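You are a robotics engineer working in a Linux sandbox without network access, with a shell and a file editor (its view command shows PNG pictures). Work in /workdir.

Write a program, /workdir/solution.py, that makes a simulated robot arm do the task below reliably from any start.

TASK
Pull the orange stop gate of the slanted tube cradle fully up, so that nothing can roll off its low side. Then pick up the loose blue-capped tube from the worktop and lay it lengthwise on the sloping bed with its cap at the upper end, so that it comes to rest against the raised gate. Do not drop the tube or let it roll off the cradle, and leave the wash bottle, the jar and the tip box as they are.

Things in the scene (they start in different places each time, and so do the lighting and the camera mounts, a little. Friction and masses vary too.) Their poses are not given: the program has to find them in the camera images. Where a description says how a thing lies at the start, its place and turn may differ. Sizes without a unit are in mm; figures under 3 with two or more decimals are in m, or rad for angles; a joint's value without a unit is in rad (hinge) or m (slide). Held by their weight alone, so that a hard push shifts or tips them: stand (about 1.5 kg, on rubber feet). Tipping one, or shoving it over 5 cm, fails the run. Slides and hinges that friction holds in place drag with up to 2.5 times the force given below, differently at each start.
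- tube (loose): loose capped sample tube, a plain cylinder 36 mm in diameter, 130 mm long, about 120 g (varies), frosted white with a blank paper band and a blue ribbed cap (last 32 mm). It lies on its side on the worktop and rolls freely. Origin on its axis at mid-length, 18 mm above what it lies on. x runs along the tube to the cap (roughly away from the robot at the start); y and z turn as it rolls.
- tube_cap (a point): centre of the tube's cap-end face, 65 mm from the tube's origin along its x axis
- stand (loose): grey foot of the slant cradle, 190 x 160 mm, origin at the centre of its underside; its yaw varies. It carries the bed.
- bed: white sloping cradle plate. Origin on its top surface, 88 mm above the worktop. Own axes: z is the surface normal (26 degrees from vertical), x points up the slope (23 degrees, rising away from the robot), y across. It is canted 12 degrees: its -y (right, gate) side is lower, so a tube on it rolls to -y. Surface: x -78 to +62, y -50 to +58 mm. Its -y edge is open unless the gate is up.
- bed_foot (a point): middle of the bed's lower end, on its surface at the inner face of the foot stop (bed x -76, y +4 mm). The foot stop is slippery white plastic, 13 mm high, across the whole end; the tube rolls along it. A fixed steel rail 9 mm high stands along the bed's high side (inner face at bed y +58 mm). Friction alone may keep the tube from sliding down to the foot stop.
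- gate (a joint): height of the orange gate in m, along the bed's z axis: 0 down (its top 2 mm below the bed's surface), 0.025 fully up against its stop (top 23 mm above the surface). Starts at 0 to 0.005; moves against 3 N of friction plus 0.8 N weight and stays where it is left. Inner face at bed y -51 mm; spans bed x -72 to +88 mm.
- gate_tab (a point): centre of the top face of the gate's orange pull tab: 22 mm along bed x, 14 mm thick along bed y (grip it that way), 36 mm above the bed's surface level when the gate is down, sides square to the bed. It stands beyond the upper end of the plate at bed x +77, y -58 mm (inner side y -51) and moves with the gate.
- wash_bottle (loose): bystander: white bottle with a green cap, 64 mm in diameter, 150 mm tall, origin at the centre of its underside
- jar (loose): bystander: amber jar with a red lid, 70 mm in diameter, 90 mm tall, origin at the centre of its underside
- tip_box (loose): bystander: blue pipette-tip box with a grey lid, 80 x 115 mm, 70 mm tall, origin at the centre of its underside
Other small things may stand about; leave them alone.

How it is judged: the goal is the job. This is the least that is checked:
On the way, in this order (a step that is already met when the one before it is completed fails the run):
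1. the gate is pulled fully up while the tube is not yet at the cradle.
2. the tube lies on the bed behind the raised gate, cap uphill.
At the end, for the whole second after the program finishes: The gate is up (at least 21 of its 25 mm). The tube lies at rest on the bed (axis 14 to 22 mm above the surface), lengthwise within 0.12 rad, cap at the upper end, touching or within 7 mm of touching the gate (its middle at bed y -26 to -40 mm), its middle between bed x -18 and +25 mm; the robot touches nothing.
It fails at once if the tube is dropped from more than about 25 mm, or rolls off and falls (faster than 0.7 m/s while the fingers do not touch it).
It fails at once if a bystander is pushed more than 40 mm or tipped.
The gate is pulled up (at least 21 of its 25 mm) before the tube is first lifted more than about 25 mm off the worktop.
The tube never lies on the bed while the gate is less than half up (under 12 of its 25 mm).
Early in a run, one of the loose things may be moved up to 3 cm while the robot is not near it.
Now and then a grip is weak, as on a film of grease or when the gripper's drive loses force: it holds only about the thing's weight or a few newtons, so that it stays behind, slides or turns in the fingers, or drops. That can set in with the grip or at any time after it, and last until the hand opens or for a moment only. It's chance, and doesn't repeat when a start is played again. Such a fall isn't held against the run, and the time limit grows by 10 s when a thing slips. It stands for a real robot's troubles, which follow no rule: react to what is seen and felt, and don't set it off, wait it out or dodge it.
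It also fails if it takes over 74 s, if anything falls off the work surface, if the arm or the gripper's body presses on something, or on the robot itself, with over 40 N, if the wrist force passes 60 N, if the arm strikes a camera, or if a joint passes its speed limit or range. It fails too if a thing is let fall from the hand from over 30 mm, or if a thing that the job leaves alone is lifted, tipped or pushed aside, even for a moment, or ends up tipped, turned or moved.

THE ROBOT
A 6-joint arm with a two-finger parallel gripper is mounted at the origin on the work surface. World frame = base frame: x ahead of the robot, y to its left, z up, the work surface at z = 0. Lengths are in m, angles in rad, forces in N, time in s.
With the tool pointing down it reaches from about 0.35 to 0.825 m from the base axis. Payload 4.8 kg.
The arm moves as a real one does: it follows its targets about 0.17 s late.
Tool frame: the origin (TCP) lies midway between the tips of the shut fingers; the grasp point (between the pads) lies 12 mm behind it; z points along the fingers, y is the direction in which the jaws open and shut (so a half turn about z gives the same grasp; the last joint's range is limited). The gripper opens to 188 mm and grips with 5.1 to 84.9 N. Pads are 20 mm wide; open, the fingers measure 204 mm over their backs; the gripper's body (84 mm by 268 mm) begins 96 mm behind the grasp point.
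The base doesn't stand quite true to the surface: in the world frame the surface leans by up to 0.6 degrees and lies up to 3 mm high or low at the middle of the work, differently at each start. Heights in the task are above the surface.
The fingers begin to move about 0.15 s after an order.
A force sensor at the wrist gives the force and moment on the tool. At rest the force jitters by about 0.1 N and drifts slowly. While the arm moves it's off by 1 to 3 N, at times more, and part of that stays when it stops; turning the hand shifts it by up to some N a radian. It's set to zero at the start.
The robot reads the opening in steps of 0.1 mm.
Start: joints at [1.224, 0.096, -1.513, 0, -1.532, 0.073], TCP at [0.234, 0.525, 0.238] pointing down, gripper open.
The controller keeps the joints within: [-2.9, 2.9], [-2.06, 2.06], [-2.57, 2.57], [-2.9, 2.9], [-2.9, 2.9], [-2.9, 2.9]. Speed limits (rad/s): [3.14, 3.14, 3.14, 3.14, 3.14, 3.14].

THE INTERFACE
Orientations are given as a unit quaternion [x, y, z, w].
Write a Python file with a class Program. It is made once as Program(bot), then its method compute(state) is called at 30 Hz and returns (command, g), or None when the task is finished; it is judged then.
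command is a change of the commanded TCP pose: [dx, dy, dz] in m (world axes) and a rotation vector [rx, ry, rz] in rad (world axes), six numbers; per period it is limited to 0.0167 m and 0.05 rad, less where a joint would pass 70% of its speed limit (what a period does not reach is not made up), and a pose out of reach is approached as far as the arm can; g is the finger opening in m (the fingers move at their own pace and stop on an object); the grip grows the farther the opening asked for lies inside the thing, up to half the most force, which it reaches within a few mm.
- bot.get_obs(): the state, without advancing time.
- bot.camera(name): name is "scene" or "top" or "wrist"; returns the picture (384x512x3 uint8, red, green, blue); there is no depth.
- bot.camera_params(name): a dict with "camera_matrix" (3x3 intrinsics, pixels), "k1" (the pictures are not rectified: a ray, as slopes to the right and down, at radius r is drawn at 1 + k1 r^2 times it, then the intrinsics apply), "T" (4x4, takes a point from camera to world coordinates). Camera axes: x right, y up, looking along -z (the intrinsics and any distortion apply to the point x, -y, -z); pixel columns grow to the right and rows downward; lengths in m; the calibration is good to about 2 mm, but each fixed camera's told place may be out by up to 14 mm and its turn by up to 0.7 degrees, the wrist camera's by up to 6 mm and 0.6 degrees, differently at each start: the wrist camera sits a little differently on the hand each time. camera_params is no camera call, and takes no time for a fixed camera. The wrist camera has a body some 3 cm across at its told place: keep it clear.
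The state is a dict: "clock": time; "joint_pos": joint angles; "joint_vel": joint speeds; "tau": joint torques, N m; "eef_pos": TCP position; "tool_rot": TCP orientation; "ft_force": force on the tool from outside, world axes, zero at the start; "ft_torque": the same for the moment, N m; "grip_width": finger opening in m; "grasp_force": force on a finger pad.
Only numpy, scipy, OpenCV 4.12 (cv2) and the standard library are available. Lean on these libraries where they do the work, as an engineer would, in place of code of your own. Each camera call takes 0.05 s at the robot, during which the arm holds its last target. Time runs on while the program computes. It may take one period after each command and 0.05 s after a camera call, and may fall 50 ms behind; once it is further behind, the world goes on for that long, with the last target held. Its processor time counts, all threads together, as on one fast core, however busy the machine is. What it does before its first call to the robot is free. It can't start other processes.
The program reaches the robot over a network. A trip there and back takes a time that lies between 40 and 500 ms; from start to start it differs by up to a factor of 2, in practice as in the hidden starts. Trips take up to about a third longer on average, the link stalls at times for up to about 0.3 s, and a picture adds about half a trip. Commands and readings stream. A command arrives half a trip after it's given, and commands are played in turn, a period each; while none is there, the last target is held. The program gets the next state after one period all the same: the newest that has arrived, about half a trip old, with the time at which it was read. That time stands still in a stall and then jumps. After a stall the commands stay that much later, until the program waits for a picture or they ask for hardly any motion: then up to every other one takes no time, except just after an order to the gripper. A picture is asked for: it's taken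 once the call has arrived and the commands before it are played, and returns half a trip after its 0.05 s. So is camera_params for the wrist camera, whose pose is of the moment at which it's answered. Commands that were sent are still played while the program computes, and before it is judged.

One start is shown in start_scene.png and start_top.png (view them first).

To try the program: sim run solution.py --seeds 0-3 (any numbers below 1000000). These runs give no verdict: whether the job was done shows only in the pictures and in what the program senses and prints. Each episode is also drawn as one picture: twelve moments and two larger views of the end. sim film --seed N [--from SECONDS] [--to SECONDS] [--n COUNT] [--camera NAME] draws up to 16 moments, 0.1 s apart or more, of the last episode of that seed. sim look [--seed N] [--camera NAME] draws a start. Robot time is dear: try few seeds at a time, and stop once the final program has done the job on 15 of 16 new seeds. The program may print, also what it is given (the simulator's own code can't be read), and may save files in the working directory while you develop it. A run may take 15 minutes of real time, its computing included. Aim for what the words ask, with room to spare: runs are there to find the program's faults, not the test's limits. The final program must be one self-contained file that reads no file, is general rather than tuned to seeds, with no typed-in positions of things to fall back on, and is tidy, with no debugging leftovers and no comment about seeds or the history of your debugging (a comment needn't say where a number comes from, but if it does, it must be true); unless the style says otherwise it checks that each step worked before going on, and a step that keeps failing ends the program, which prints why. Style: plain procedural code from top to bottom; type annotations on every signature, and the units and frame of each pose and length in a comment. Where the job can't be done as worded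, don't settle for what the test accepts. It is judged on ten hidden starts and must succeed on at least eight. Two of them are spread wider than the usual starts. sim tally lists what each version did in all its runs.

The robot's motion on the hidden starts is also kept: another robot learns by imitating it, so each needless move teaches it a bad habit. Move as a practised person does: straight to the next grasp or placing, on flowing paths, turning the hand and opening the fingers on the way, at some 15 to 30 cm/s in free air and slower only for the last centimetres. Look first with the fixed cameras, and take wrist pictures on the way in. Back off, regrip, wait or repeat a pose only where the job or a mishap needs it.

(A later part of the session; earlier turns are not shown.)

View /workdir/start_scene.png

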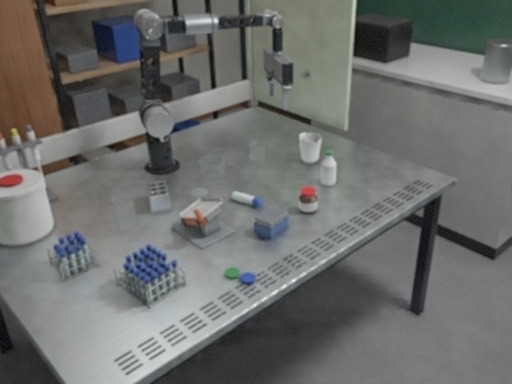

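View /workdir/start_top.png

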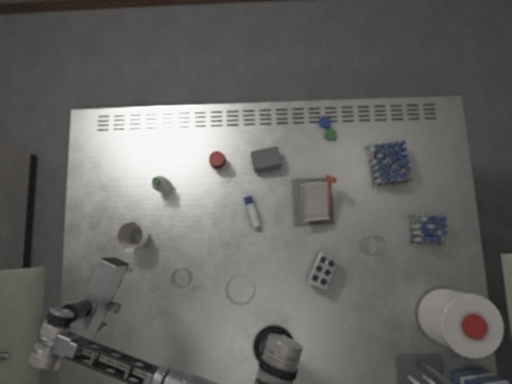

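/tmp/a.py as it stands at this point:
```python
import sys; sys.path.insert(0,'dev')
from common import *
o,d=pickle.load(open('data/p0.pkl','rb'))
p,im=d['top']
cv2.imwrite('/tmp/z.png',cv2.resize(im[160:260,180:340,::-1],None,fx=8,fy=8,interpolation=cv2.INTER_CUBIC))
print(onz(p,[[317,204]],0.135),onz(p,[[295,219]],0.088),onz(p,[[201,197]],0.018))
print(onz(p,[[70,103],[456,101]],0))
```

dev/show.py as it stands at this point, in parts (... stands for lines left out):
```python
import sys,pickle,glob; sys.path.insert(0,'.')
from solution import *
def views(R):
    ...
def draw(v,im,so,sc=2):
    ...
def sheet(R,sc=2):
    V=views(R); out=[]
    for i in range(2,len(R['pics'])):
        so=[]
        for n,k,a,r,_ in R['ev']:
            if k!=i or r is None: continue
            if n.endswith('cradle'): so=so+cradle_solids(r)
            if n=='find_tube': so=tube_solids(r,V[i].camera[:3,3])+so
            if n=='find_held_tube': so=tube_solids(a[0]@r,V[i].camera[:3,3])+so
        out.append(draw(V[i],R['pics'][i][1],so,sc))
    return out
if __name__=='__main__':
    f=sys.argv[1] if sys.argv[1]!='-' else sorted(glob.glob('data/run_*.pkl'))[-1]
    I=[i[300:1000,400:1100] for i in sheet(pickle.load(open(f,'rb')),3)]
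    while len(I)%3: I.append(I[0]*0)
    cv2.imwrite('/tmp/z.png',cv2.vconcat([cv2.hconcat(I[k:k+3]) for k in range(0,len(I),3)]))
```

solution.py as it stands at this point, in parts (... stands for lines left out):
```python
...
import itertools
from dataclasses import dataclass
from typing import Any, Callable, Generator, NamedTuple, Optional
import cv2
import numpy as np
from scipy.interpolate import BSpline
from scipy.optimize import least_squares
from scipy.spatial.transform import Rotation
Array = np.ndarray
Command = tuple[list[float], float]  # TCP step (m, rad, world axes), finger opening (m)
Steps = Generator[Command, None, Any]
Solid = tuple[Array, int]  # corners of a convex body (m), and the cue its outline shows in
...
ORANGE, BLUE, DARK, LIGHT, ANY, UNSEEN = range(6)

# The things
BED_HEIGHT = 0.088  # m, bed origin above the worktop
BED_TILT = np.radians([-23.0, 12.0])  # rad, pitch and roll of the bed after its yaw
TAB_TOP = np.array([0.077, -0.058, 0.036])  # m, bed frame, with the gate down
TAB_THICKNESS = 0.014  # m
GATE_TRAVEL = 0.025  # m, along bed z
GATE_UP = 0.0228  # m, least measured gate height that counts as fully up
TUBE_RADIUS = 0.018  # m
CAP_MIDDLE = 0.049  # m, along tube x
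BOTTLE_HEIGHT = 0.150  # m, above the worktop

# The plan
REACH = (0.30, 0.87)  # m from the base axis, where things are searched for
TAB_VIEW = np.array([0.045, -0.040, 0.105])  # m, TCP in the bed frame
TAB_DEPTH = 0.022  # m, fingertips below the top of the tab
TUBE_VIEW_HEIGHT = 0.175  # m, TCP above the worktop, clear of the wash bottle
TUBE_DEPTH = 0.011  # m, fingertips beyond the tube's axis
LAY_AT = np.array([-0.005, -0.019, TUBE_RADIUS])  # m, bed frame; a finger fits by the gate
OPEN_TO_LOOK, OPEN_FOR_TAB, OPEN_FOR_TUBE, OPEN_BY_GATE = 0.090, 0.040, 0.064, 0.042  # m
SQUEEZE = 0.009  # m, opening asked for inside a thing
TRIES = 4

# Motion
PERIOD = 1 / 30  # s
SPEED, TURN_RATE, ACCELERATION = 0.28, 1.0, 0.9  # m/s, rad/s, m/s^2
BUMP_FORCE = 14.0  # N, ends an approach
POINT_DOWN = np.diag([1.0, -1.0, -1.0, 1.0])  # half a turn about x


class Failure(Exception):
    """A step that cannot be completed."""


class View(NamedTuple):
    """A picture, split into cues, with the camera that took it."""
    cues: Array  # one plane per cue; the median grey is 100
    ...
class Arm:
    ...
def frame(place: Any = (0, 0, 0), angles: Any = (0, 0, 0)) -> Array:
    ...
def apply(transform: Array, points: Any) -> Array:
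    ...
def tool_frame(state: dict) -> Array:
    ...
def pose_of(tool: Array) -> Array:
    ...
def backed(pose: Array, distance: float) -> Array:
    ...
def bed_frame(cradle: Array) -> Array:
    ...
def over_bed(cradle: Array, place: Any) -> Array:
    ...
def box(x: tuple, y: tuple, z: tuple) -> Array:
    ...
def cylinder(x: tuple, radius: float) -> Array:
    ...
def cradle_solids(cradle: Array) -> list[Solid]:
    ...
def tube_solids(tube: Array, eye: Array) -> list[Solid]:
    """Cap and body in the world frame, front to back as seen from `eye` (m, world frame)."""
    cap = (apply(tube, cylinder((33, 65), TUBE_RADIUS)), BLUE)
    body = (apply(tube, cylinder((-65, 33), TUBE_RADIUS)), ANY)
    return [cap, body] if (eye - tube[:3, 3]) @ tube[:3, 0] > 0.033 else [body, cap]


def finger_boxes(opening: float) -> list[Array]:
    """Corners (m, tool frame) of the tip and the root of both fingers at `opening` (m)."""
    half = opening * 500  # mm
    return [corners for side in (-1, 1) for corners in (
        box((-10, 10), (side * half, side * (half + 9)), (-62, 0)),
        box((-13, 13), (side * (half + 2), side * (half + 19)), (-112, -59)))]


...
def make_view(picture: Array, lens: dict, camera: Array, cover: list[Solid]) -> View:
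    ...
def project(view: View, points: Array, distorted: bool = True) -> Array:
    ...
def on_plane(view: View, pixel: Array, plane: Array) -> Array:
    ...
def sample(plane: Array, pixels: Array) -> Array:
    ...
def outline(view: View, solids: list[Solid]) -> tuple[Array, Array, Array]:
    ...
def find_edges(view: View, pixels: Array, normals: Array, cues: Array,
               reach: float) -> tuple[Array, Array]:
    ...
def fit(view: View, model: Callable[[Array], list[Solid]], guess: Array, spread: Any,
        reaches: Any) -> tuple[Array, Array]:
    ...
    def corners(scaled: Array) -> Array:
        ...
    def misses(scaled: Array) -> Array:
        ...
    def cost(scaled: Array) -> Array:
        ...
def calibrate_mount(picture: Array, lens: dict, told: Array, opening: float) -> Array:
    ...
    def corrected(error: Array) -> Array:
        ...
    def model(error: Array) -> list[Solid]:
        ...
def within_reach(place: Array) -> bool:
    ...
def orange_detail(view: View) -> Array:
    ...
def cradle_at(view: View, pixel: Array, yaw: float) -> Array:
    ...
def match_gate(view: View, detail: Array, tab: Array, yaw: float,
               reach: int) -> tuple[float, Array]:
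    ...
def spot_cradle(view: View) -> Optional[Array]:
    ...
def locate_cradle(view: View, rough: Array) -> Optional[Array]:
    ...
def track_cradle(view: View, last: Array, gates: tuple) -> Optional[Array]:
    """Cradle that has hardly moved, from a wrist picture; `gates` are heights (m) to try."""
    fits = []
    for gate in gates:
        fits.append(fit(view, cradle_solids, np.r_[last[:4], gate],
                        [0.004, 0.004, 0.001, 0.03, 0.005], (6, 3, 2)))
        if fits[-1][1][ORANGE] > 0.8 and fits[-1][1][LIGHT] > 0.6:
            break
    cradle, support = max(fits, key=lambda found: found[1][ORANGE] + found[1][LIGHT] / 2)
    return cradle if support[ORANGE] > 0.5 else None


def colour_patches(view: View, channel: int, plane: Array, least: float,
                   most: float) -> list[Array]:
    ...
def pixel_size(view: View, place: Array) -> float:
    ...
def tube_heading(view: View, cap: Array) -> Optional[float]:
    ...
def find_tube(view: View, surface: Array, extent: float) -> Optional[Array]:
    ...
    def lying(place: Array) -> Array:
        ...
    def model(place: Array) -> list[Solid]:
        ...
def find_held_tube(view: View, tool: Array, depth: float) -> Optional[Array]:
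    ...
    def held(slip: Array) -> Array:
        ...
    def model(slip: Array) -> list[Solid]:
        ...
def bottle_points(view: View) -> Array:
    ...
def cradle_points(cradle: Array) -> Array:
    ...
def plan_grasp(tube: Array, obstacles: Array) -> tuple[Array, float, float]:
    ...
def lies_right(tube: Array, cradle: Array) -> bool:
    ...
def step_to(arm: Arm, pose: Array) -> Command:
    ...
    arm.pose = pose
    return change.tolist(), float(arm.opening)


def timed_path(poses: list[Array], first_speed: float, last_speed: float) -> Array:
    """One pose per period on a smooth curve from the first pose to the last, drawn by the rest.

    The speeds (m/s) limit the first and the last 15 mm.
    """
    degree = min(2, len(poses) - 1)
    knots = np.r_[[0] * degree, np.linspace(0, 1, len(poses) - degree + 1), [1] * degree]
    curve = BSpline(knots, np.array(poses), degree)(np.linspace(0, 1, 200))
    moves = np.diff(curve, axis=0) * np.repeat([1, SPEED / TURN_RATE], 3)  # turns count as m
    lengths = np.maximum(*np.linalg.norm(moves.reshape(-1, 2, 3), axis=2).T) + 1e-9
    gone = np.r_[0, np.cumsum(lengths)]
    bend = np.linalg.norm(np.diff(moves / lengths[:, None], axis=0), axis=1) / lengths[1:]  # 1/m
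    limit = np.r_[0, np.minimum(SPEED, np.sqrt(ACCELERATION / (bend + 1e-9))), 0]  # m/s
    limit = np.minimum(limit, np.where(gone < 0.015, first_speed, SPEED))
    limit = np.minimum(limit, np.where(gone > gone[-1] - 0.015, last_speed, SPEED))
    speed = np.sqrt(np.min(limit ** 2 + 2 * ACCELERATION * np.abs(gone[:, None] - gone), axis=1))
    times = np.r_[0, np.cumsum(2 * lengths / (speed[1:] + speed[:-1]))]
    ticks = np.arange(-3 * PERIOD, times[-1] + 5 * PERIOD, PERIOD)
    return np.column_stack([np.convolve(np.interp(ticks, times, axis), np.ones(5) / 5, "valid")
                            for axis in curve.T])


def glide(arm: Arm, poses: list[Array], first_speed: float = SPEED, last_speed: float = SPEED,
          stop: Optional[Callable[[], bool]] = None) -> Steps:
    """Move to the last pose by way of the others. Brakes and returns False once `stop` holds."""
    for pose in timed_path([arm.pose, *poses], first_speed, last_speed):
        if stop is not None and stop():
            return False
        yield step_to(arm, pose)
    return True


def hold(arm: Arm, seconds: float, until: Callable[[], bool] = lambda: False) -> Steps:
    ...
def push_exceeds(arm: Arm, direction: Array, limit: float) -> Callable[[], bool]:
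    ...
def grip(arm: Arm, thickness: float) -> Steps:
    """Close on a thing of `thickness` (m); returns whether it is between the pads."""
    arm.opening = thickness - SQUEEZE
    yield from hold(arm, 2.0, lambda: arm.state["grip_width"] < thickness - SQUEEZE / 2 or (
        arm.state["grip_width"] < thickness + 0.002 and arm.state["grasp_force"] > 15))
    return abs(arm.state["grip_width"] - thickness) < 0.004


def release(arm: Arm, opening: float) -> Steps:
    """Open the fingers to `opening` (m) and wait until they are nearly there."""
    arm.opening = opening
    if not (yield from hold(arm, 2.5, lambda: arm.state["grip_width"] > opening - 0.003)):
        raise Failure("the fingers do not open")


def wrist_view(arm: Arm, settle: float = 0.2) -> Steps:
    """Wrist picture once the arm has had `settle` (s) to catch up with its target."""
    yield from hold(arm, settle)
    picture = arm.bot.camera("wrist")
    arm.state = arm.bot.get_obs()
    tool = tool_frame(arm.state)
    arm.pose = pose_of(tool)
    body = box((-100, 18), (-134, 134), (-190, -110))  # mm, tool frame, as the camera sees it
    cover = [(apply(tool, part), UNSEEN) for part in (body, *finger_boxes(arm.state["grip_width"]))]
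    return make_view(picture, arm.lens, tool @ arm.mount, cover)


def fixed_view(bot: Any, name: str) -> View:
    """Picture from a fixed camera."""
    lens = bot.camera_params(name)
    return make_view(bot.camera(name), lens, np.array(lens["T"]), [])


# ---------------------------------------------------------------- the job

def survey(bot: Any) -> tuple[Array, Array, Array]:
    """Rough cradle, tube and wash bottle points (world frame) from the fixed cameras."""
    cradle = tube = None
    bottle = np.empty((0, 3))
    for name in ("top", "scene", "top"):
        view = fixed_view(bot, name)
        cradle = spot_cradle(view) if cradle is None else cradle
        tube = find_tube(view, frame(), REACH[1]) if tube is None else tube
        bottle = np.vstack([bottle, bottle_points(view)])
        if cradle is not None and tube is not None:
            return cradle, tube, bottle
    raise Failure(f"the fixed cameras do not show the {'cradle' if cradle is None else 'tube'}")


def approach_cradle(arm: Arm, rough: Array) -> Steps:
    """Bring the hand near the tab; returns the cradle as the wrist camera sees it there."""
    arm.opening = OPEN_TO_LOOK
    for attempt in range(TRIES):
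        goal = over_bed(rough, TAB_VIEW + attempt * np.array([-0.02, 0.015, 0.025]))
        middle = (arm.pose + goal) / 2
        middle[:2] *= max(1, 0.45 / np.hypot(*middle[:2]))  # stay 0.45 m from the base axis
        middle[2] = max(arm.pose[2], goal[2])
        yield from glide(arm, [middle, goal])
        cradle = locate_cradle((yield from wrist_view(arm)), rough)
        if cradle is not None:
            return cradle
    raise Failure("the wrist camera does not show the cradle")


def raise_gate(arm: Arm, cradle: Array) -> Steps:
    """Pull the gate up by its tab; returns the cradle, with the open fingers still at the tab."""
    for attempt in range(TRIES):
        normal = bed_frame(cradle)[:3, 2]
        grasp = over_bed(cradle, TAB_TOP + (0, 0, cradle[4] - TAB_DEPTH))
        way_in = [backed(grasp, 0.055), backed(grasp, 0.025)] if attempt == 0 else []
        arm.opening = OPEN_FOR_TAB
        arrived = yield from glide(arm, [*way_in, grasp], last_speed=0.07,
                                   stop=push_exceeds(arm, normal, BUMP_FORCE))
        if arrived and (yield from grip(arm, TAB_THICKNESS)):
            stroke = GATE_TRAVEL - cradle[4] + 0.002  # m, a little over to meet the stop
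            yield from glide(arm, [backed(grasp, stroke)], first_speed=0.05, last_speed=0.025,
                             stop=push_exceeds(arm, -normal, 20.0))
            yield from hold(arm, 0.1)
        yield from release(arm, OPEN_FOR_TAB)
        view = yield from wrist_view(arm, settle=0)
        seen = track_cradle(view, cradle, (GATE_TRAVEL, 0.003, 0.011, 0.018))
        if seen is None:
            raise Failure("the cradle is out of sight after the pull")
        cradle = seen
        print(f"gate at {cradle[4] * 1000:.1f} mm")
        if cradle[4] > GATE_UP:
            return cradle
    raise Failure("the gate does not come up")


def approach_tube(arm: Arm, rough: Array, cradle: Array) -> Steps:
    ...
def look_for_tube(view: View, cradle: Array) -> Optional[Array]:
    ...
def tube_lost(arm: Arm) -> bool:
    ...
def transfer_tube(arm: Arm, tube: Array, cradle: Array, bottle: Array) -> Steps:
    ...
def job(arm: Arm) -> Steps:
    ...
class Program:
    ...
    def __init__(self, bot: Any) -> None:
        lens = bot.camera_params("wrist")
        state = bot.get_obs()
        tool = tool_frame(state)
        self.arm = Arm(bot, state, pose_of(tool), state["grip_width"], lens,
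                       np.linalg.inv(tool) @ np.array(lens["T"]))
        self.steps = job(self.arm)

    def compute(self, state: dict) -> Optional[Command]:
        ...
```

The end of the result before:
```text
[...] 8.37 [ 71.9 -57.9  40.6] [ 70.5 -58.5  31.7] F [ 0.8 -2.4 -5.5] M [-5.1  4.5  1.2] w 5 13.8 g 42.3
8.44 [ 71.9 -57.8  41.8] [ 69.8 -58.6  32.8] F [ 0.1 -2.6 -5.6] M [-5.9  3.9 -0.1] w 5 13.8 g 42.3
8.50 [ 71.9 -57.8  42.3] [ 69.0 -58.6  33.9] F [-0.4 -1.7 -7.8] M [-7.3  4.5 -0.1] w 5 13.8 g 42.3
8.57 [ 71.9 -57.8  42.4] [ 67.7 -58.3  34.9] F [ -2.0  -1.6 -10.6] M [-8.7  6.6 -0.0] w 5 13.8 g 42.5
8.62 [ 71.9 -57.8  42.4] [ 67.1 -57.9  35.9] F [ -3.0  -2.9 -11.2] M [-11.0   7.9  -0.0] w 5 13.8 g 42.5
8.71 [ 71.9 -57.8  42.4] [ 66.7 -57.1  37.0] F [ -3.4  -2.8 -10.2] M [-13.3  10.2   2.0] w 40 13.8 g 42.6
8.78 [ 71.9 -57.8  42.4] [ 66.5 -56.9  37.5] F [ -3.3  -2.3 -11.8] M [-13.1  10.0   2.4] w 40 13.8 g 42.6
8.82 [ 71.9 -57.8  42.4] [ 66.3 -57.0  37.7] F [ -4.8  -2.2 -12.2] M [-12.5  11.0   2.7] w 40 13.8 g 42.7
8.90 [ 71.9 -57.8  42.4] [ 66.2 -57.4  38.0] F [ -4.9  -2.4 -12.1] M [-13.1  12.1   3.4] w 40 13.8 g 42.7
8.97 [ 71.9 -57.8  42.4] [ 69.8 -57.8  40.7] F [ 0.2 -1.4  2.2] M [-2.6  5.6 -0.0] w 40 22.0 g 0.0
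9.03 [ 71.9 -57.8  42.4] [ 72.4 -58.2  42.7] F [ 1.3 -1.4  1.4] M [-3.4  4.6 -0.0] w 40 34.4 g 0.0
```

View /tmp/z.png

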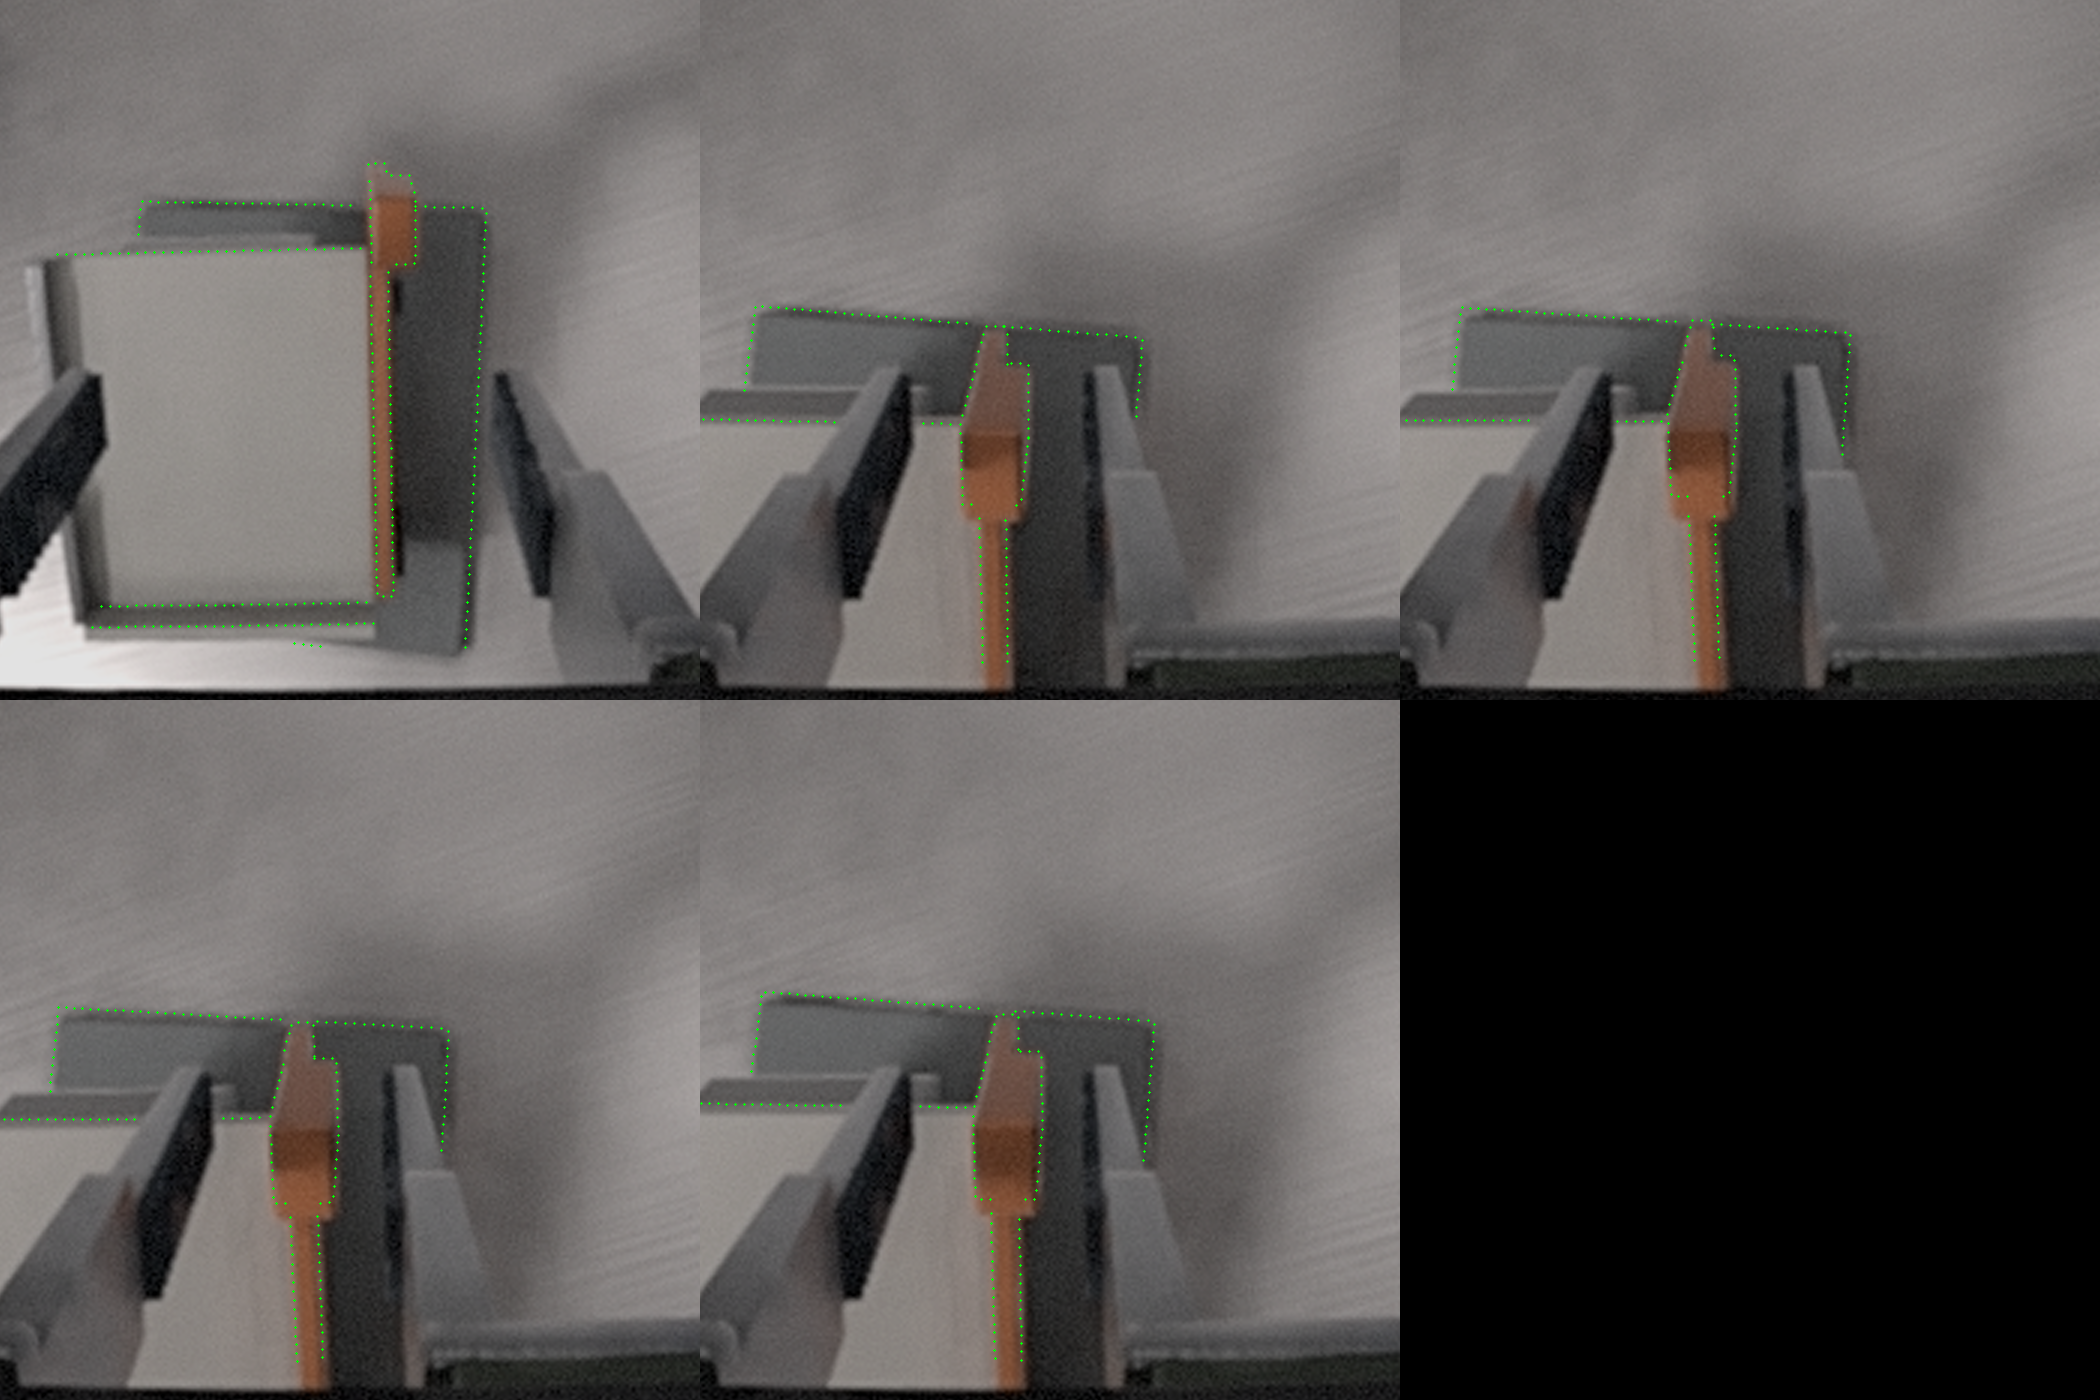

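```bash
cd /workdir; cat > /tmp/a.py <<'E'
import sys,pickle,glob; sys.path.insert(0,'.')
from solution import *
np.set_printoptions(precision=1,suppress=True,linewidth=170,floatmode='fixed')
S,log=pickle.load(open('data/p1.pkl','rb'))
for st,p,R in log[1:22]: print(round(st['clock'],2),p*1000,st['eef_pos']*1000,st['joint_pos']*1000)
R=pickle.load(open(sorted(glob.glob('data/run_*.pkl'))[-1],'rb'))
L=R['log']
for st,p,w in L[:16]+L[80:125:2]: print(round(st['clock'],2),p[:3]*1000,st['eef_pos']*1000,np.degrees(pose_of(tool_frame(st))[3:]-p[3:]))
E
python3 /tmp/a.py
```

```text
0.0 [232.4 524.5 234.6] [232.4 524.5 234.6] [ 1223.8    96.5 -1519.8     4.6 -1528.1    73.3]
0.26 [232.5 524.5 234.6] [232.4 524.5 234.6] [ 1223.8    96.4 -1519.8     4.6 -1528.1    73.3]
0.27 [232.6 524.4 234.6] [232.4 524.5 234.6] [ 1223.8    96.4 -1519.8     4.6 -1528.1    73.3]
0.27 [232.9 524.2 234.5] [232.4 524.5 234.6] [ 1223.8    96.4 -1519.8     4.6 -1528.1    73.3]
0.37 [233.4 523.8 234.4] [232.4 524.5 234.6] [ 1223.8    96.4 -1519.8     4.6 -1528.1    73.3]
0.39 [234.3 523.1 234.2] [232.4 524.5 234.6] [ 1223.8    96.4 -1519.8     4.6 -1528.1    73.3]
0.42 [235.5 522.1 233.9] [232.4 524.5 234.6] [ 1223.8    96.4 -1519.8     4.6 -1528.1    73.3]
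0.45 [237.2 520.8 233.5] [232.4 524.5 234.6] [ 1223.8    96.4 -1519.8     4.6 -1528.1    73.3]
0.48 [239.4 519.1 233.0] [232.4 524.5 234.6] [ 1223.8    96.4 -1519.8     4.6 -1528.1    73.3]
0.52 [242.1 517.0 232.3] [232.4 524.5 234.7] [ 1223.8    96.3 -1519.9     4.6 -1528.1    73.3]
0.57 [245.3 514.4 231.6] [232.4 524.5 234.8] [ 1223.8    96.0 -1519.9     4.7 -1528.1    73.3]
0.6 [249.1 511.5 230.7] [232.5 524.5 235.1] [ 1223.6    95.6 -1519.9     4.6 -1528.1    73.9]
0.62 [253.4 508.1 229.7] [232.6 524.4 235.2] [ 1223.4    95.3 -1519.9     4.7 -1528.1    74.3]
0.67 [258.4 504.2 228.5] [233.3 524.2 235.9] [ 1222.7    94.1 -1519.9     3.9 -1528.1    76.1]
0.69 [263.9 499.9 227.3] [233.9 523.9 236.4] [ 1221.1    93.2 -1519.9     4.6 -1528.0    76.9]
0.72 [270.0 495.1 225.8] [235.6 522.9 236.7] [ 1218.1    92.1 -1520.6     3.7 -1528.0    78.1]
0.72 [276.6 489.9 224.3] [235.6 522.9 236.7] [ 1218.1    92.1 -1520.6     3.7 -1528.0    78.1]
0.78 [283.8 484.2 222.6] [241.7 518.4 236.3] [ 1206.6    88.6 -1525.2     2.0 -1527.6    83.4]
0.82 [291.6 478.1 220.8] [246.0 515.1 235.4] [ 1197.5    86.0 -1529.8     2.0 -1525.8    87.7]
0.86 [299.8 471.7 218.9] [250.2 512.0 234.5] [ 1188.8    83.6 -1534.0     1.6 -1524.0    91.7]
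0.88 [308.5 464.8 216.8] [253.7 509.5 233.8] [ 1181.8    81.7 -1537.3     1.1 -1522.6    94.8]
0.03 [232.6 524.3 234.6] [232.4 524.5 234.6] [ 0.0  0.0 -0.0]
0.48 [232.8 523.8 234.6] [232.4 524.5 234.6] [ 0.1  0.0 -0.0]
0.51 [233.2 523.0 234.6] [232.4 524.5 234.6] [ 0.2  0.1 -0.0]
0.55 [234.0 521.6 234.6] [232.4 524.5 234.6] [ 0.4  0.1 -0.1]
0.59 [235.1 519.3 234.6] [232.4 524.5 234.6] [ 0.7  0.2 -0.1]
0.61 [236.7 516.4 234.6] [232.4 524.5 234.6] [ 1.0  0.3 -0.1]
0.66 [238.7 512.5 234.6] [232.4 524.5 234.6] [ 1.5  0.4 -0.2]
0.68 [241.2 507.6 234.6] [232.4 524.5 234.8] [ 2.2  0.6 -0.3]
0.72 [244.2 501.9 234.5] [232.4 524.5 235.4] [ 2.9  0.7 -0.4]
0.72 [247.5 495.2 234.5] [232.4 524.5 235.4] [ 3.7  0.9 -0.5]
0.78 [251.3 487.9 234.5] [232.6 524.0 236.9] [ 4.6  1.0 -0.6]
0.82 [255.2 480.1 234.4] [232.5 522.4 237.6] [ 5.5  1.2 -0.8]
0.85 [259.3 471.9 234.3] [233.2 520.3 237.8] [ 6.3  1.5 -0.8]
0.88 [263.4 463.6 234.2] [235.1 517.9 238.0] [ 7.1  1.7 -1.0]
0.91 [267.5 455.2 234.1] [237.7 514.4 238.1] [ 7.7  1.8 -1.2]
0.95 [271.6 446.8 234.0] [241.0 509.0 238.2] [ 8.1  1.9 -1.3]
3.12 [ 473.9 -122.7  199.5] [452.0 -42.6 211.1] [ 9.3  2.5 -1.6]
3.18 [ 478.0 -140.4  197.7] [455.7 -60.1 207.7] [ 9.3  2.7 -1.6]
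3.26 [ 481.7 -156.6  195.9] [460.9 -80.0 205.5] [ 8.8  2.6 -1.5]
3.32 [ 484.6 -169.7  194.5] [464.9 -95.6 204.0] [ 8.4  2.5 -1.5]
3.38 [ 486.6 -178.7  193.6] [ 469.3 -113.3  202.2] [ 7.4  2.2 -1.3]
3.46 [ 487.8 -183.9  193.0] [ 473.9 -132.7  200.2] [ 5.8  1.8 -1.1]
3.52 [ 488.2 -186.1  192.7] [ 476.7 -147.3  198.7] [ 4.3  1.4 -0.9]
3.59 [ 488.4 -186.7  192.7] [ 478.6 -165.3  196.9] [ 2.4  1.1 -0.9]
3.66 [ 488.4 -186.7  192.7] [ 480.6 -175.7  195.9] [ 1.4  0.7 -0.9]
3.72 [ 488.4 -186.7  192.7] [ 483.5 -179.9  195.9] [ 0.7  0.4 -0.5]
3.79 [ 488.4 -186.7  192.7] [ 486.1 -183.4  196.1] [ 0.2  0.2 -0.3]
4.03 [ 489.8 -185.4  196.1] [ 489.7 -185.2  196.4] [-0.0 -0.0 -0.0]
4.1 [ 491.5 -186.9  194.9] [ 490.0 -185.3  196.4] [-0.0 -0.0 -0.0]
4.16 [ 495.4 -190.4  192.1] [ 490.1 -185.4  196.4] [-0.1 -0.1 -0.0]
4.23 [ 501.9 -196.0  187.1] [ 490.5 -185.7  196.3] [-0.2 -0.1 -0.1]
4.3 [ 510.4 -203.0  179.9] [ 491.5 -186.4  195.8] [-0.3 -0.1 -0.2]
4.35 [ 518.9 -209.1  171.7] [ 493.2 -187.5  194.8] [-0.4 -0.2 -0.3]
4.43 [ 525.3 -212.2  163.8] [ 499.2 -189.9  191.3] [-0.1 -0.2 -0.3]
4.48 [ 529.9 -212.8  155.7] [ 504.0 -193.0  187.8] [ 0.0 -0.2 -0.2]
4.56 [ 534.0 -212.2  147.3] [ 511.9 -200.4  180.6] [ 0.1 -0.2 -0.2]
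4.63 [ 537.4 -211.6  140.1] [ 519.6 -206.4  172.2] [ 0.2 -0.1 -0.2]
4.7 [ 539.9 -211.2  135.0] [ 525.0 -210.8  164.3] [ 0.1 -0.1 -0.2]
4.76 [ 541.9 -210.8  130.7] [ 528.7 -213.8  157.1] [-0.1 -0.1 -0.2]
```

```bash
cd /workdir; python3 - <<'E'
s=open('solution.py').read()
def rep(a,b):
    global s
    assert s.count(a)==1,a
    s=s.replace(a,b)
rep("GATE_UP = 0.0228","GATE_UP = 0.0225")
rep("TUBE_VIEW_HEIGHT = 0.175  # m, TCP above the worktop, clear of the wash bottle\n",
"OVERPULL = 0.0065  # m, beyond the gate's travel: the arm gives about half of it\nCLEAR_HEIGHT = 0.185  # m, TCP in the world frame, above the tab and the wash bottle\n")
rep("SPEED, TURN_RATE, ACCELERATION = 0.28, 1.0, 0.9  # m/s, rad/s, m/s^2\n","START_TCP = np.array([0.234, 0.525, 0.238])  # m, world frame, the robot's first target\nSPEED, TURN_RATE, ACCELERATION = 0.28, 1.0, 0.7  # m/s, rad/s, m/s^2\nEASING = 3.0  # m/s of speed allowed per m from an end of a path\n")
rep("""    The speeds (m/s) limit the first and the last 15 mm.
""","""    The speeds (m/s) are the limits at its ends, and ease off with the distance from them.
""")
rep("""    limit = np.minimum(limit, np.where(gone < 0.015, first_speed, SPEED))
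    limit = np.minimum(limit, np.where(gone > gone[-1] - 0.015, last_speed, SPEED))
""","""    limit = np.min([limit, first_speed + EASING * gone, last_speed + EASING * (gone[-1] - gone)], 0)
""")
rep("last_speed: float = SPEED,","last_speed: float = 0.07,")
rep("Brakes and returns False once","Ends early, with False, once")
a=s.index("def release"); b=s.index("def fixed_view")
s=s[:a]+'''def release(arm: Arm, opening: float) -> Steps:
    """Order the fingers to `opening` (m) and wait until they have let go."""
    arm.opening = opening
    free = min(opening - 0.003, arm.state["grip_width"] + 0.004)  # m
    if not (yield from hold(arm, 2.5, lambda: arm.state["grip_width"] > free)):
        raise Failure("the fingers do not open")


def wrist_view(arm: Arm) -> Steps:
    """Wrist picture once the arm has caught up with its target."""
    yield from hold(arm, 0.23)
    picture = arm.bot.camera("wrist")
    arm.state = arm.bot.get_obs()
    tool = tool_frame(arm.state)
    if np.linalg.norm(tool[:3, 3] - arm.pose[:3]) > 0.015:  # a limit has cut a move short
        arm.pose = pose_of(tool)
    cover = [(apply(tool, part), UNSEEN)
             for part in (HAND_IN_VIEW, *finger_boxes(arm.state["grip_width"]))]
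    return make_view(picture, arm.lens, tool @ arm.mount, cover)


def viewpoint(arm: Arm, goal: Array, points: Array) -> Array:
    """Low, upright pose on the way to the pose `goal` that shows the points (m, world frame)."""
    lens = View(np.empty(0), np.empty(0), np.array(arm.lens["camera_matrix"], float),
                np.array([arm.lens["k1"], 0, 0, 0], float), arm.mount @ POINT_DOWN, [])
    fingers = project(lens, np.vstack(finger_boxes(OPEN_FOR_TUBE)))  # pixels
    options = []
    for rise, share, back in itertools.product(np.arange(0, 0.13, 0.025), np.arange(0.9, 0.2, -0.1),
                                               (0, 0.04, 0.08)):  # m, share of the way, m
        pose = arm.pose + share * (goal - arm.pose)
        pose[:2] -= back * np.array([np.cos(pose[3]), np.sin(pose[3])])
        pose[:2] *= max(1, 0.37 / np.hypot(*pose[:2]))  # stay 0.37 m from the base axis
        pose[[2, 4, 5]] = CLEAR_HEIGHT + rise, 0, 0
        tool = frame(pose[:3], pose[3:]) @ POINT_DOWN
        column, row = project(lens, apply(np.linalg.inv(tool), points)).T
        clear = np.max([fingers[:, 0].min() - column, column - fingers[:, 0].max(),
                        fingers[:, 1].min() - row], axis=0)
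        lacking = -min(0, np.min([clear, column - 10, 502 - column, row - 10, 300 - row]))  # pixels
        options.append((0.01 * lacking + rise + back / 2 - 0.1 * share, pose))
    return min(options, key=lambda option: option[0])[1]


def look_at(arm: Arm, goal: Array, points: Array) -> Steps:
    """Draw back and move towards the pose `goal`; returns a view of the points (m, world frame)."""
    pose = viewpoint(arm, goal, points)
    way_out = []
    if arm.pose[2] < CLEAR_HEIGHT - 0.01:
        way_out = [backed(arm.pose, 0.02), backed(arm.pose, max(0.05, CLEAR_HEIGHT - arm.pose[2]))]
    yield from glide(arm, [*way_out, pose])
    return (yield from wrist_view(arm))


'''+s[b:]
rep('''def finger_boxes''','''def gate_marks(cradle: Array) -> Array:
    """Points (m, world frame) at the ends of the raised gate."""
    return apply(bed_frame(cradle), box((-75, 90), (-60,), (25,)) + ((0, 0, 0), (0, 0, 0.035)))


def tube_marks(tube: Array) -> Array:
    """Points (m, world frame) around a tube whose place is only roughly known."""
    return apply(tube, box((-85, 85), (-55, 55), (0,)))


def over_tube(tube: Array) -> Array:
    """Upright pose at the tube (world frame) and in line with it."""
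    return pose_of(frame(tube[:3, 3], (np.arctan2(tube[1, 0], tube[0, 0]), 0, 0)) @ POINT_DOWN)


def finger_boxes''')
rep('''POINT_DOWN = np.diag([1.0, -1.0, -1.0, 1.0])  # half a turn about x
''','''POINT_DOWN = np.diag([1.0, -1.0, -1.0, 1.0])  # half a turn about x
# m, tool frame: corners of a box that hides from the wrist camera what the hand's body does
HAND_IN_VIEW = np.array(list(itertools.product((-0.1, 0.018), (-0.134, 0.134), (-0.19, -0.11))))
''')
rep("[0.004, 0.004, 0.001, 0.03, 0.005], (6, 3, 2)))","[0.005, 0.005, 0.001, 0.03, 0.005], (8, 4, 2)))")
a=s.index("def raise_gate"); b=s.index("class Program")
s=s[:a]+'''def pull_tab(arm: Arm, cradle: Array) -> Steps:
    """Grip the tab, pull it to its stop and let go; returns whether that felt right."""
    normal = bed_frame(cradle)[:3, 2]
    grasp = over_bed(cradle, TAB_TOP + (0, 0, cradle[4] - TAB_DEPTH))
    arm.opening = OPEN_FOR_TAB
    pulled = yield from glide(arm, [backed(grasp, 0.06), backed(grasp, 0.025), grasp],
                              last_speed=0.04, stop=push_exceeds(arm, normal, BUMP_FORCE))
    pulled = pulled and (yield from grip(arm, TAB_THICKNESS))
    if pulled:
        yield from glide(arm, [backed(grasp, GATE_TRAVEL - cradle[4] + OVERPULL)], first_speed=0.04,
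                         last_speed=0.015, stop=push_exceeds(arm, -normal, 18.0))
        yield from hold(arm, 0.07)
        pulled = holds(arm, TAB_THICKNESS)
    yield from release(arm, OPEN_FOR_TUBE)
    return pulled and holds_before


def raise_gate(arm: Arm, cradle: Array, tube: Array) -> Steps:
    """Pull the gate up; returns the cradle and the view, on the way to the tube, that shows it."""
    for _ in range(TRIES):
        if (yield from pull_tab(arm, cradle)):
            goal, marks = over_tube(tube), np.vstack([gate_marks(cradle), tube_marks(tube)])
        else:
            goal, marks = over_bed(cradle, (0, 0.06, 0.1)), gate_marks(cradle)
        view = yield from look_at(arm, goal, marks)
        seen = track_cradle(view, cradle, (GATE_TRAVEL, 0.003, 0.014))
        if seen is None:
            view = yield from look_at(arm, over_bed(cradle, (0, 0.06, 0.1)), gate_marks(cradle))
            seen = track_cradle(view, cradle, (GATE_TRAVEL, 0.003, 0.014))
        if seen is None:
            raise Failure("the wrist camera does not show the gate after the pull")
        cradle = seen
        if cradle[4] > GATE_UP:
            return cradle, view
        print(f"The gate is only {cradle[4] * 1000:.0f} mm up.")
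    raise Failure("the gate does not come up")


def look_for_tube(view: View, cradle: Array) -> Optional[Array]:
    """Tube (world frame) on the bed or on the worktop."""
    tube = find_tube(view, bed_frame(cradle), 0.10)
    if tube is None:
        worktop = (cradle[2] - BED_HEIGHT) / 2  # m; it leans, so the cradle tells only part
        tube = find_tube(view, frame((0, 0, worktop)), REACH[1])
    return tube


def search_tube(arm: Arm, view: View, cradle: Array, last: Array) -> Steps:
    """Tube (world frame) once it lies still, and the wrist view of it, starting from `view`."""
    earlier, misses = None, 0
    for _ in range(16):
        tube = look_for_tube(view, cradle)
        if tube is not None:
            if earlier is not None and np.linalg.norm(tube[:3, 3] - earlier[:3, 3]) < 0.004:
                return tube, view
            earlier = last = tube
            view = yield from wrist_view(arm)
            continue
        earlier, misses = None, misses + 1
        if misses > TRIES:
            break
        for name in ("top", "scene"):
            tube = look_for_tube(fixed_view(arm.bot, name), cradle) if tube is None else tube
        if tube is None and misses > 1:  # the arm may hide it: look around the cradle in turn
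            tube = frame(cradle[:3], (cradle[3], 0, 0)) @ frame((0, (0.3, -0.15, 0.1)[misses - 2], -0.07))
        last = last if tube is None else tube
        view = yield from look_at(arm, over_tube(last), tube_marks(last))
    raise Failure("the tube is not to be found lying still within reach")


def transfer_tube(arm: Arm, tube: Array, cradle: Array, bottle: Array) -> Steps:
    """Pick the tube up and lay it on the bed; returns the cradle, and what went wrong or None."""
    grasp, arm.opening, depth = plan_grasp(tube, np.vstack([bottle, cradle_points(cradle)]))
    wide = arm.opening
    raised = backed(grasp, max(0.09, CLEAR_HEIGHT - 0.015 - grasp[2]))
    if not (yield from glide(arm, [raised, backed(grasp, 0.04), grasp], last_speed=0.04,
                             stop=push_exceeds(arm, tube[:3, 2], BUMP_FORCE))):
        return cradle, "The fingers met something on the way to the tube."
    if not (yield from grip(arm, 2 * TUBE_RADIUS)):
        yield from release(arm, wide)
        return cradle, "The fingers missed the tube."

    above = over_bed(cradle, LAY_AT + (0, 0.012, 0.04))
    over_rail = over_bed(cradle, LAY_AT + (0, 0.09, 0.065))
    raised[3:] += 0.2 * (above[3:] - grasp[3:])
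    way = [backed(grasp, 0.05), raised, over_rail]
    if not (yield from glide(arm, [*way, above], first_speed=0.08,
                             stop=lambda: not holds(arm, 2 * TUBE_RADIUS))):
        return cradle, "The tube slipped out."

    view = yield from wrist_view(arm)
    if not holds(arm, 2 * TUBE_RADIUS):
        return cradle, "The tube slipped out."
    tool = tool_frame(arm.state)
    held = find_held_tube(view, tool, depth)
    if held is None:
        yield from glide(arm, way[::-1])
        arm.opening = 2 * TUBE_RADIUS - 0.001  # lightly, so that the worktop turns the tube flat
        yield from glide(arm, [grasp], first_speed=0.02, last_speed=0.02,
                         stop=push_exceeds(arm, tube[:3, 2], BUMP_FORCE))
        yield from release(arm, wide)
        return cradle, "The tube moved too far in the fingers and was put back."
    cover = view.cover + [(solid, UNSEEN) for solid, _ in tube_solids(tool @ held, tool[:3, 3])]
    seen = track_cradle(view._replace(cover=cover), cradle, (GATE_TRAVEL,))
    cradle = cradle if seen is None else seen

    bed = bed_frame(cradle)
    laid = bed @ frame(LAY_AT) @ np.linalg.inv(held)
    poses = [pose_of(frame(bed[:3, 2] * height) @ laid) for height in (0.032, 0.015, -0.001)]  # m
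    yield from glide(arm, poses, last_speed=0.02, stop=push_exceeds(arm, bed[:3, 2], 6.0))
    yield from release(arm, OPEN_BY_GATE)
    yield from glide(arm, [backed(arm.pose, 0.085)], first_speed=0.03)
    return cradle, None


def job(arm: Arm) -> Steps:
    """The whole task."""
    cradle, rough_tube, bottle = survey(arm.bot)
    arm.mount = calibrate_mount(arm.bot.camera("wrist"), arm.lens, arm.mount,
                                arm.state["grip_width"])
    cradle = yield from approach_cradle(arm, cradle)
    cradle, view = yield from raise_gate(arm, cradle, rough_tube)
    tube = look_for_tube(view, cradle)
    if tube is None:
        view = yield from look_at(arm, over_tube(rough_tube), tube_marks(rough_tube))
        tube, view = yield from search_tube(arm, view, cradle, rough_tube)
    for _ in range(TRIES):
        bottle = np.vstack([bottle, bottle_points(view)])
        cradle, mishap = yield from transfer_tube(arm, tube, cradle, bottle)
        if mishap is None:
            view = yield from wrist_view(arm)
        else:
            print(mishap)
            below = frame(arm.pose[:3] * (1, 1, 0), (arm.pose[3], 0, 0))
            view = yield from look_at(arm, over_tube(below), tube_marks(below))
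        seen = track_cradle(view, cradle, (GATE_TRAVEL,))
        cradle = cradle if seen is None else seen
        found = look_for_tube(view, cradle)
        if found is None or not lies_right(found, cradle):
            found, view = yield from search_tube(arm, view, cradle, tube)
        tube = found
        if lies_right(tube, cradle):
            print("The tube lies against the raised gate.")
            return
    raise Failure("the tube could not be laid against the gate")


'''+s[b:]
rep("    return pulled and holds_before\n","    return pulled\n")
rep('''    return abs(arm.state["grip_width"] - thickness) < 0.004
''','''    return holds(arm, thickness)
''')
rep('''def grip(''','''def holds(arm: Arm, thickness: float) -> bool:
    """Whether the fingers are stopped by a thing of `thickness` (m)."""
    return bool(abs(arm.state["grip_width"] - thickness) < SQUEEZE / 2)


def grip(''')
rep('''        self.arm = Arm(bot, state, pose_of(tool), state["grip_width"], lens,
''','''        pose = pose_of(tool)
        if np.linalg.norm(pose[:3] - START_TCP) < 0.01:  # the resting arm sags below its target
            pose = np.r_[START_TCP, pose[3], 0, 0]
        self.arm = Arm(bot, state, pose, state["grip_width"], lens,
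''')
open('solution.py','w').write(s)
E
sim run dev/rec.py --seeds 0; sed -i 's/I=\[i\[300:1000,400:1100\] for i in sheet(pickle.load(open(f,.rb.)),3)\]/I=[i[:680,:] for i in sheet(pickle.load(open(f,"rb")),2)]/; s/len(I)%3/len(I)%2/; s/I\[k:k+3\]) for k in range(0,len(I),3)/I[k:k+2]) for k in range(0,len(I),2)/' dev/show.py; python3 dev/show.py -
```

View /tmp/z.png

```text
seed 0: ran (19.57 s, 0.37 s of it while the program computed)
  peaks (forces smoothed over 0.04 s; joint_speed as a share of its limit): {'wrist_N': 11.96, 'joint_speed': 0.25}
  printed:
     0.00 spot_cradle [ 0.5047 -0.1278  0.0882 -0.3442  0.0026] sup [array([0.55, 0.  , 0.92, 1.  , 0.  ])] 0.04s
     0.00 find_tube [0.5958 0.2416 0.0179 0.0482 0.     0.    ] sup [array([0.  , 0.88, 0.  , 0.  , 0.58])] 0.03s
     0.00 calibrate_mount [ 0.0872  0.0182 -0.1988  1.5777  0.004   2.8792] sup [array([0.  , 0.  , 0.99, 0.  , 0.  ])] 0.02s
     3.98 locate_cradle [ 0.4992 -0.1304  0.0895 -0.3326  0.004 ] sup [array([0.94, 0.  , 0.76, 0.8 , 0.  ])] 0.04s
     9.07 track_cradle [ 0.4954 -0.1256  0.0902 -0.3217  0.025 ] sup [array([0.98, 0.  , 0.92, 0.97, 0.  ])] 0.03s
     9.07 find_tube [0.5951 0.2577 0.0166 0.0378 0.     0.    ] sup [array([0.  , 0.99, 0.  , 0.  , 0.78]), array([0.  , 0.  , 0.  , 0.  , 0.47])] 0.04s
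     9.07 plan_grasp (array([0.5951, 0.2577, 0.0056, 0.0378, 0.    , 0.    ]), 0.064, np.float64(0.011)) sup [] 0.00s
    14.98 find_held_tube [-0.0029  0.     -0.0089  0.     -0.0985  3.1416] sup [array([0.  , 0.93, 0.  , 0.  , 0.69])] 0.02s
    14.98 track_cradle [ 0.4929 -0.1302  0.0895 -0.3189  0.0082] sup [array([0.89, 0.  , 0.48, 0.87, 0.  ])] 0.06s
    17.97 track_cradle [ 0.4939 -0.1286  0.0887 -0.3145  0.0196] sup [array([0.99, 0.  , 0.64, 0.68, 0.  ])] 0.03s
    17.97 find_tube [ 0.4706 -0.157   0.09   -0.3208 -0.4002  0.2119] sup [array([0.  , 1.  , 0.  , 0.  , 0.68])] 0.03s
    The tube lies against the raised gate.
    /workdir/data/run_222607544.pkl
seed 0 drawn, picture: /workdir/pics/film_4_0.png
1 run
```

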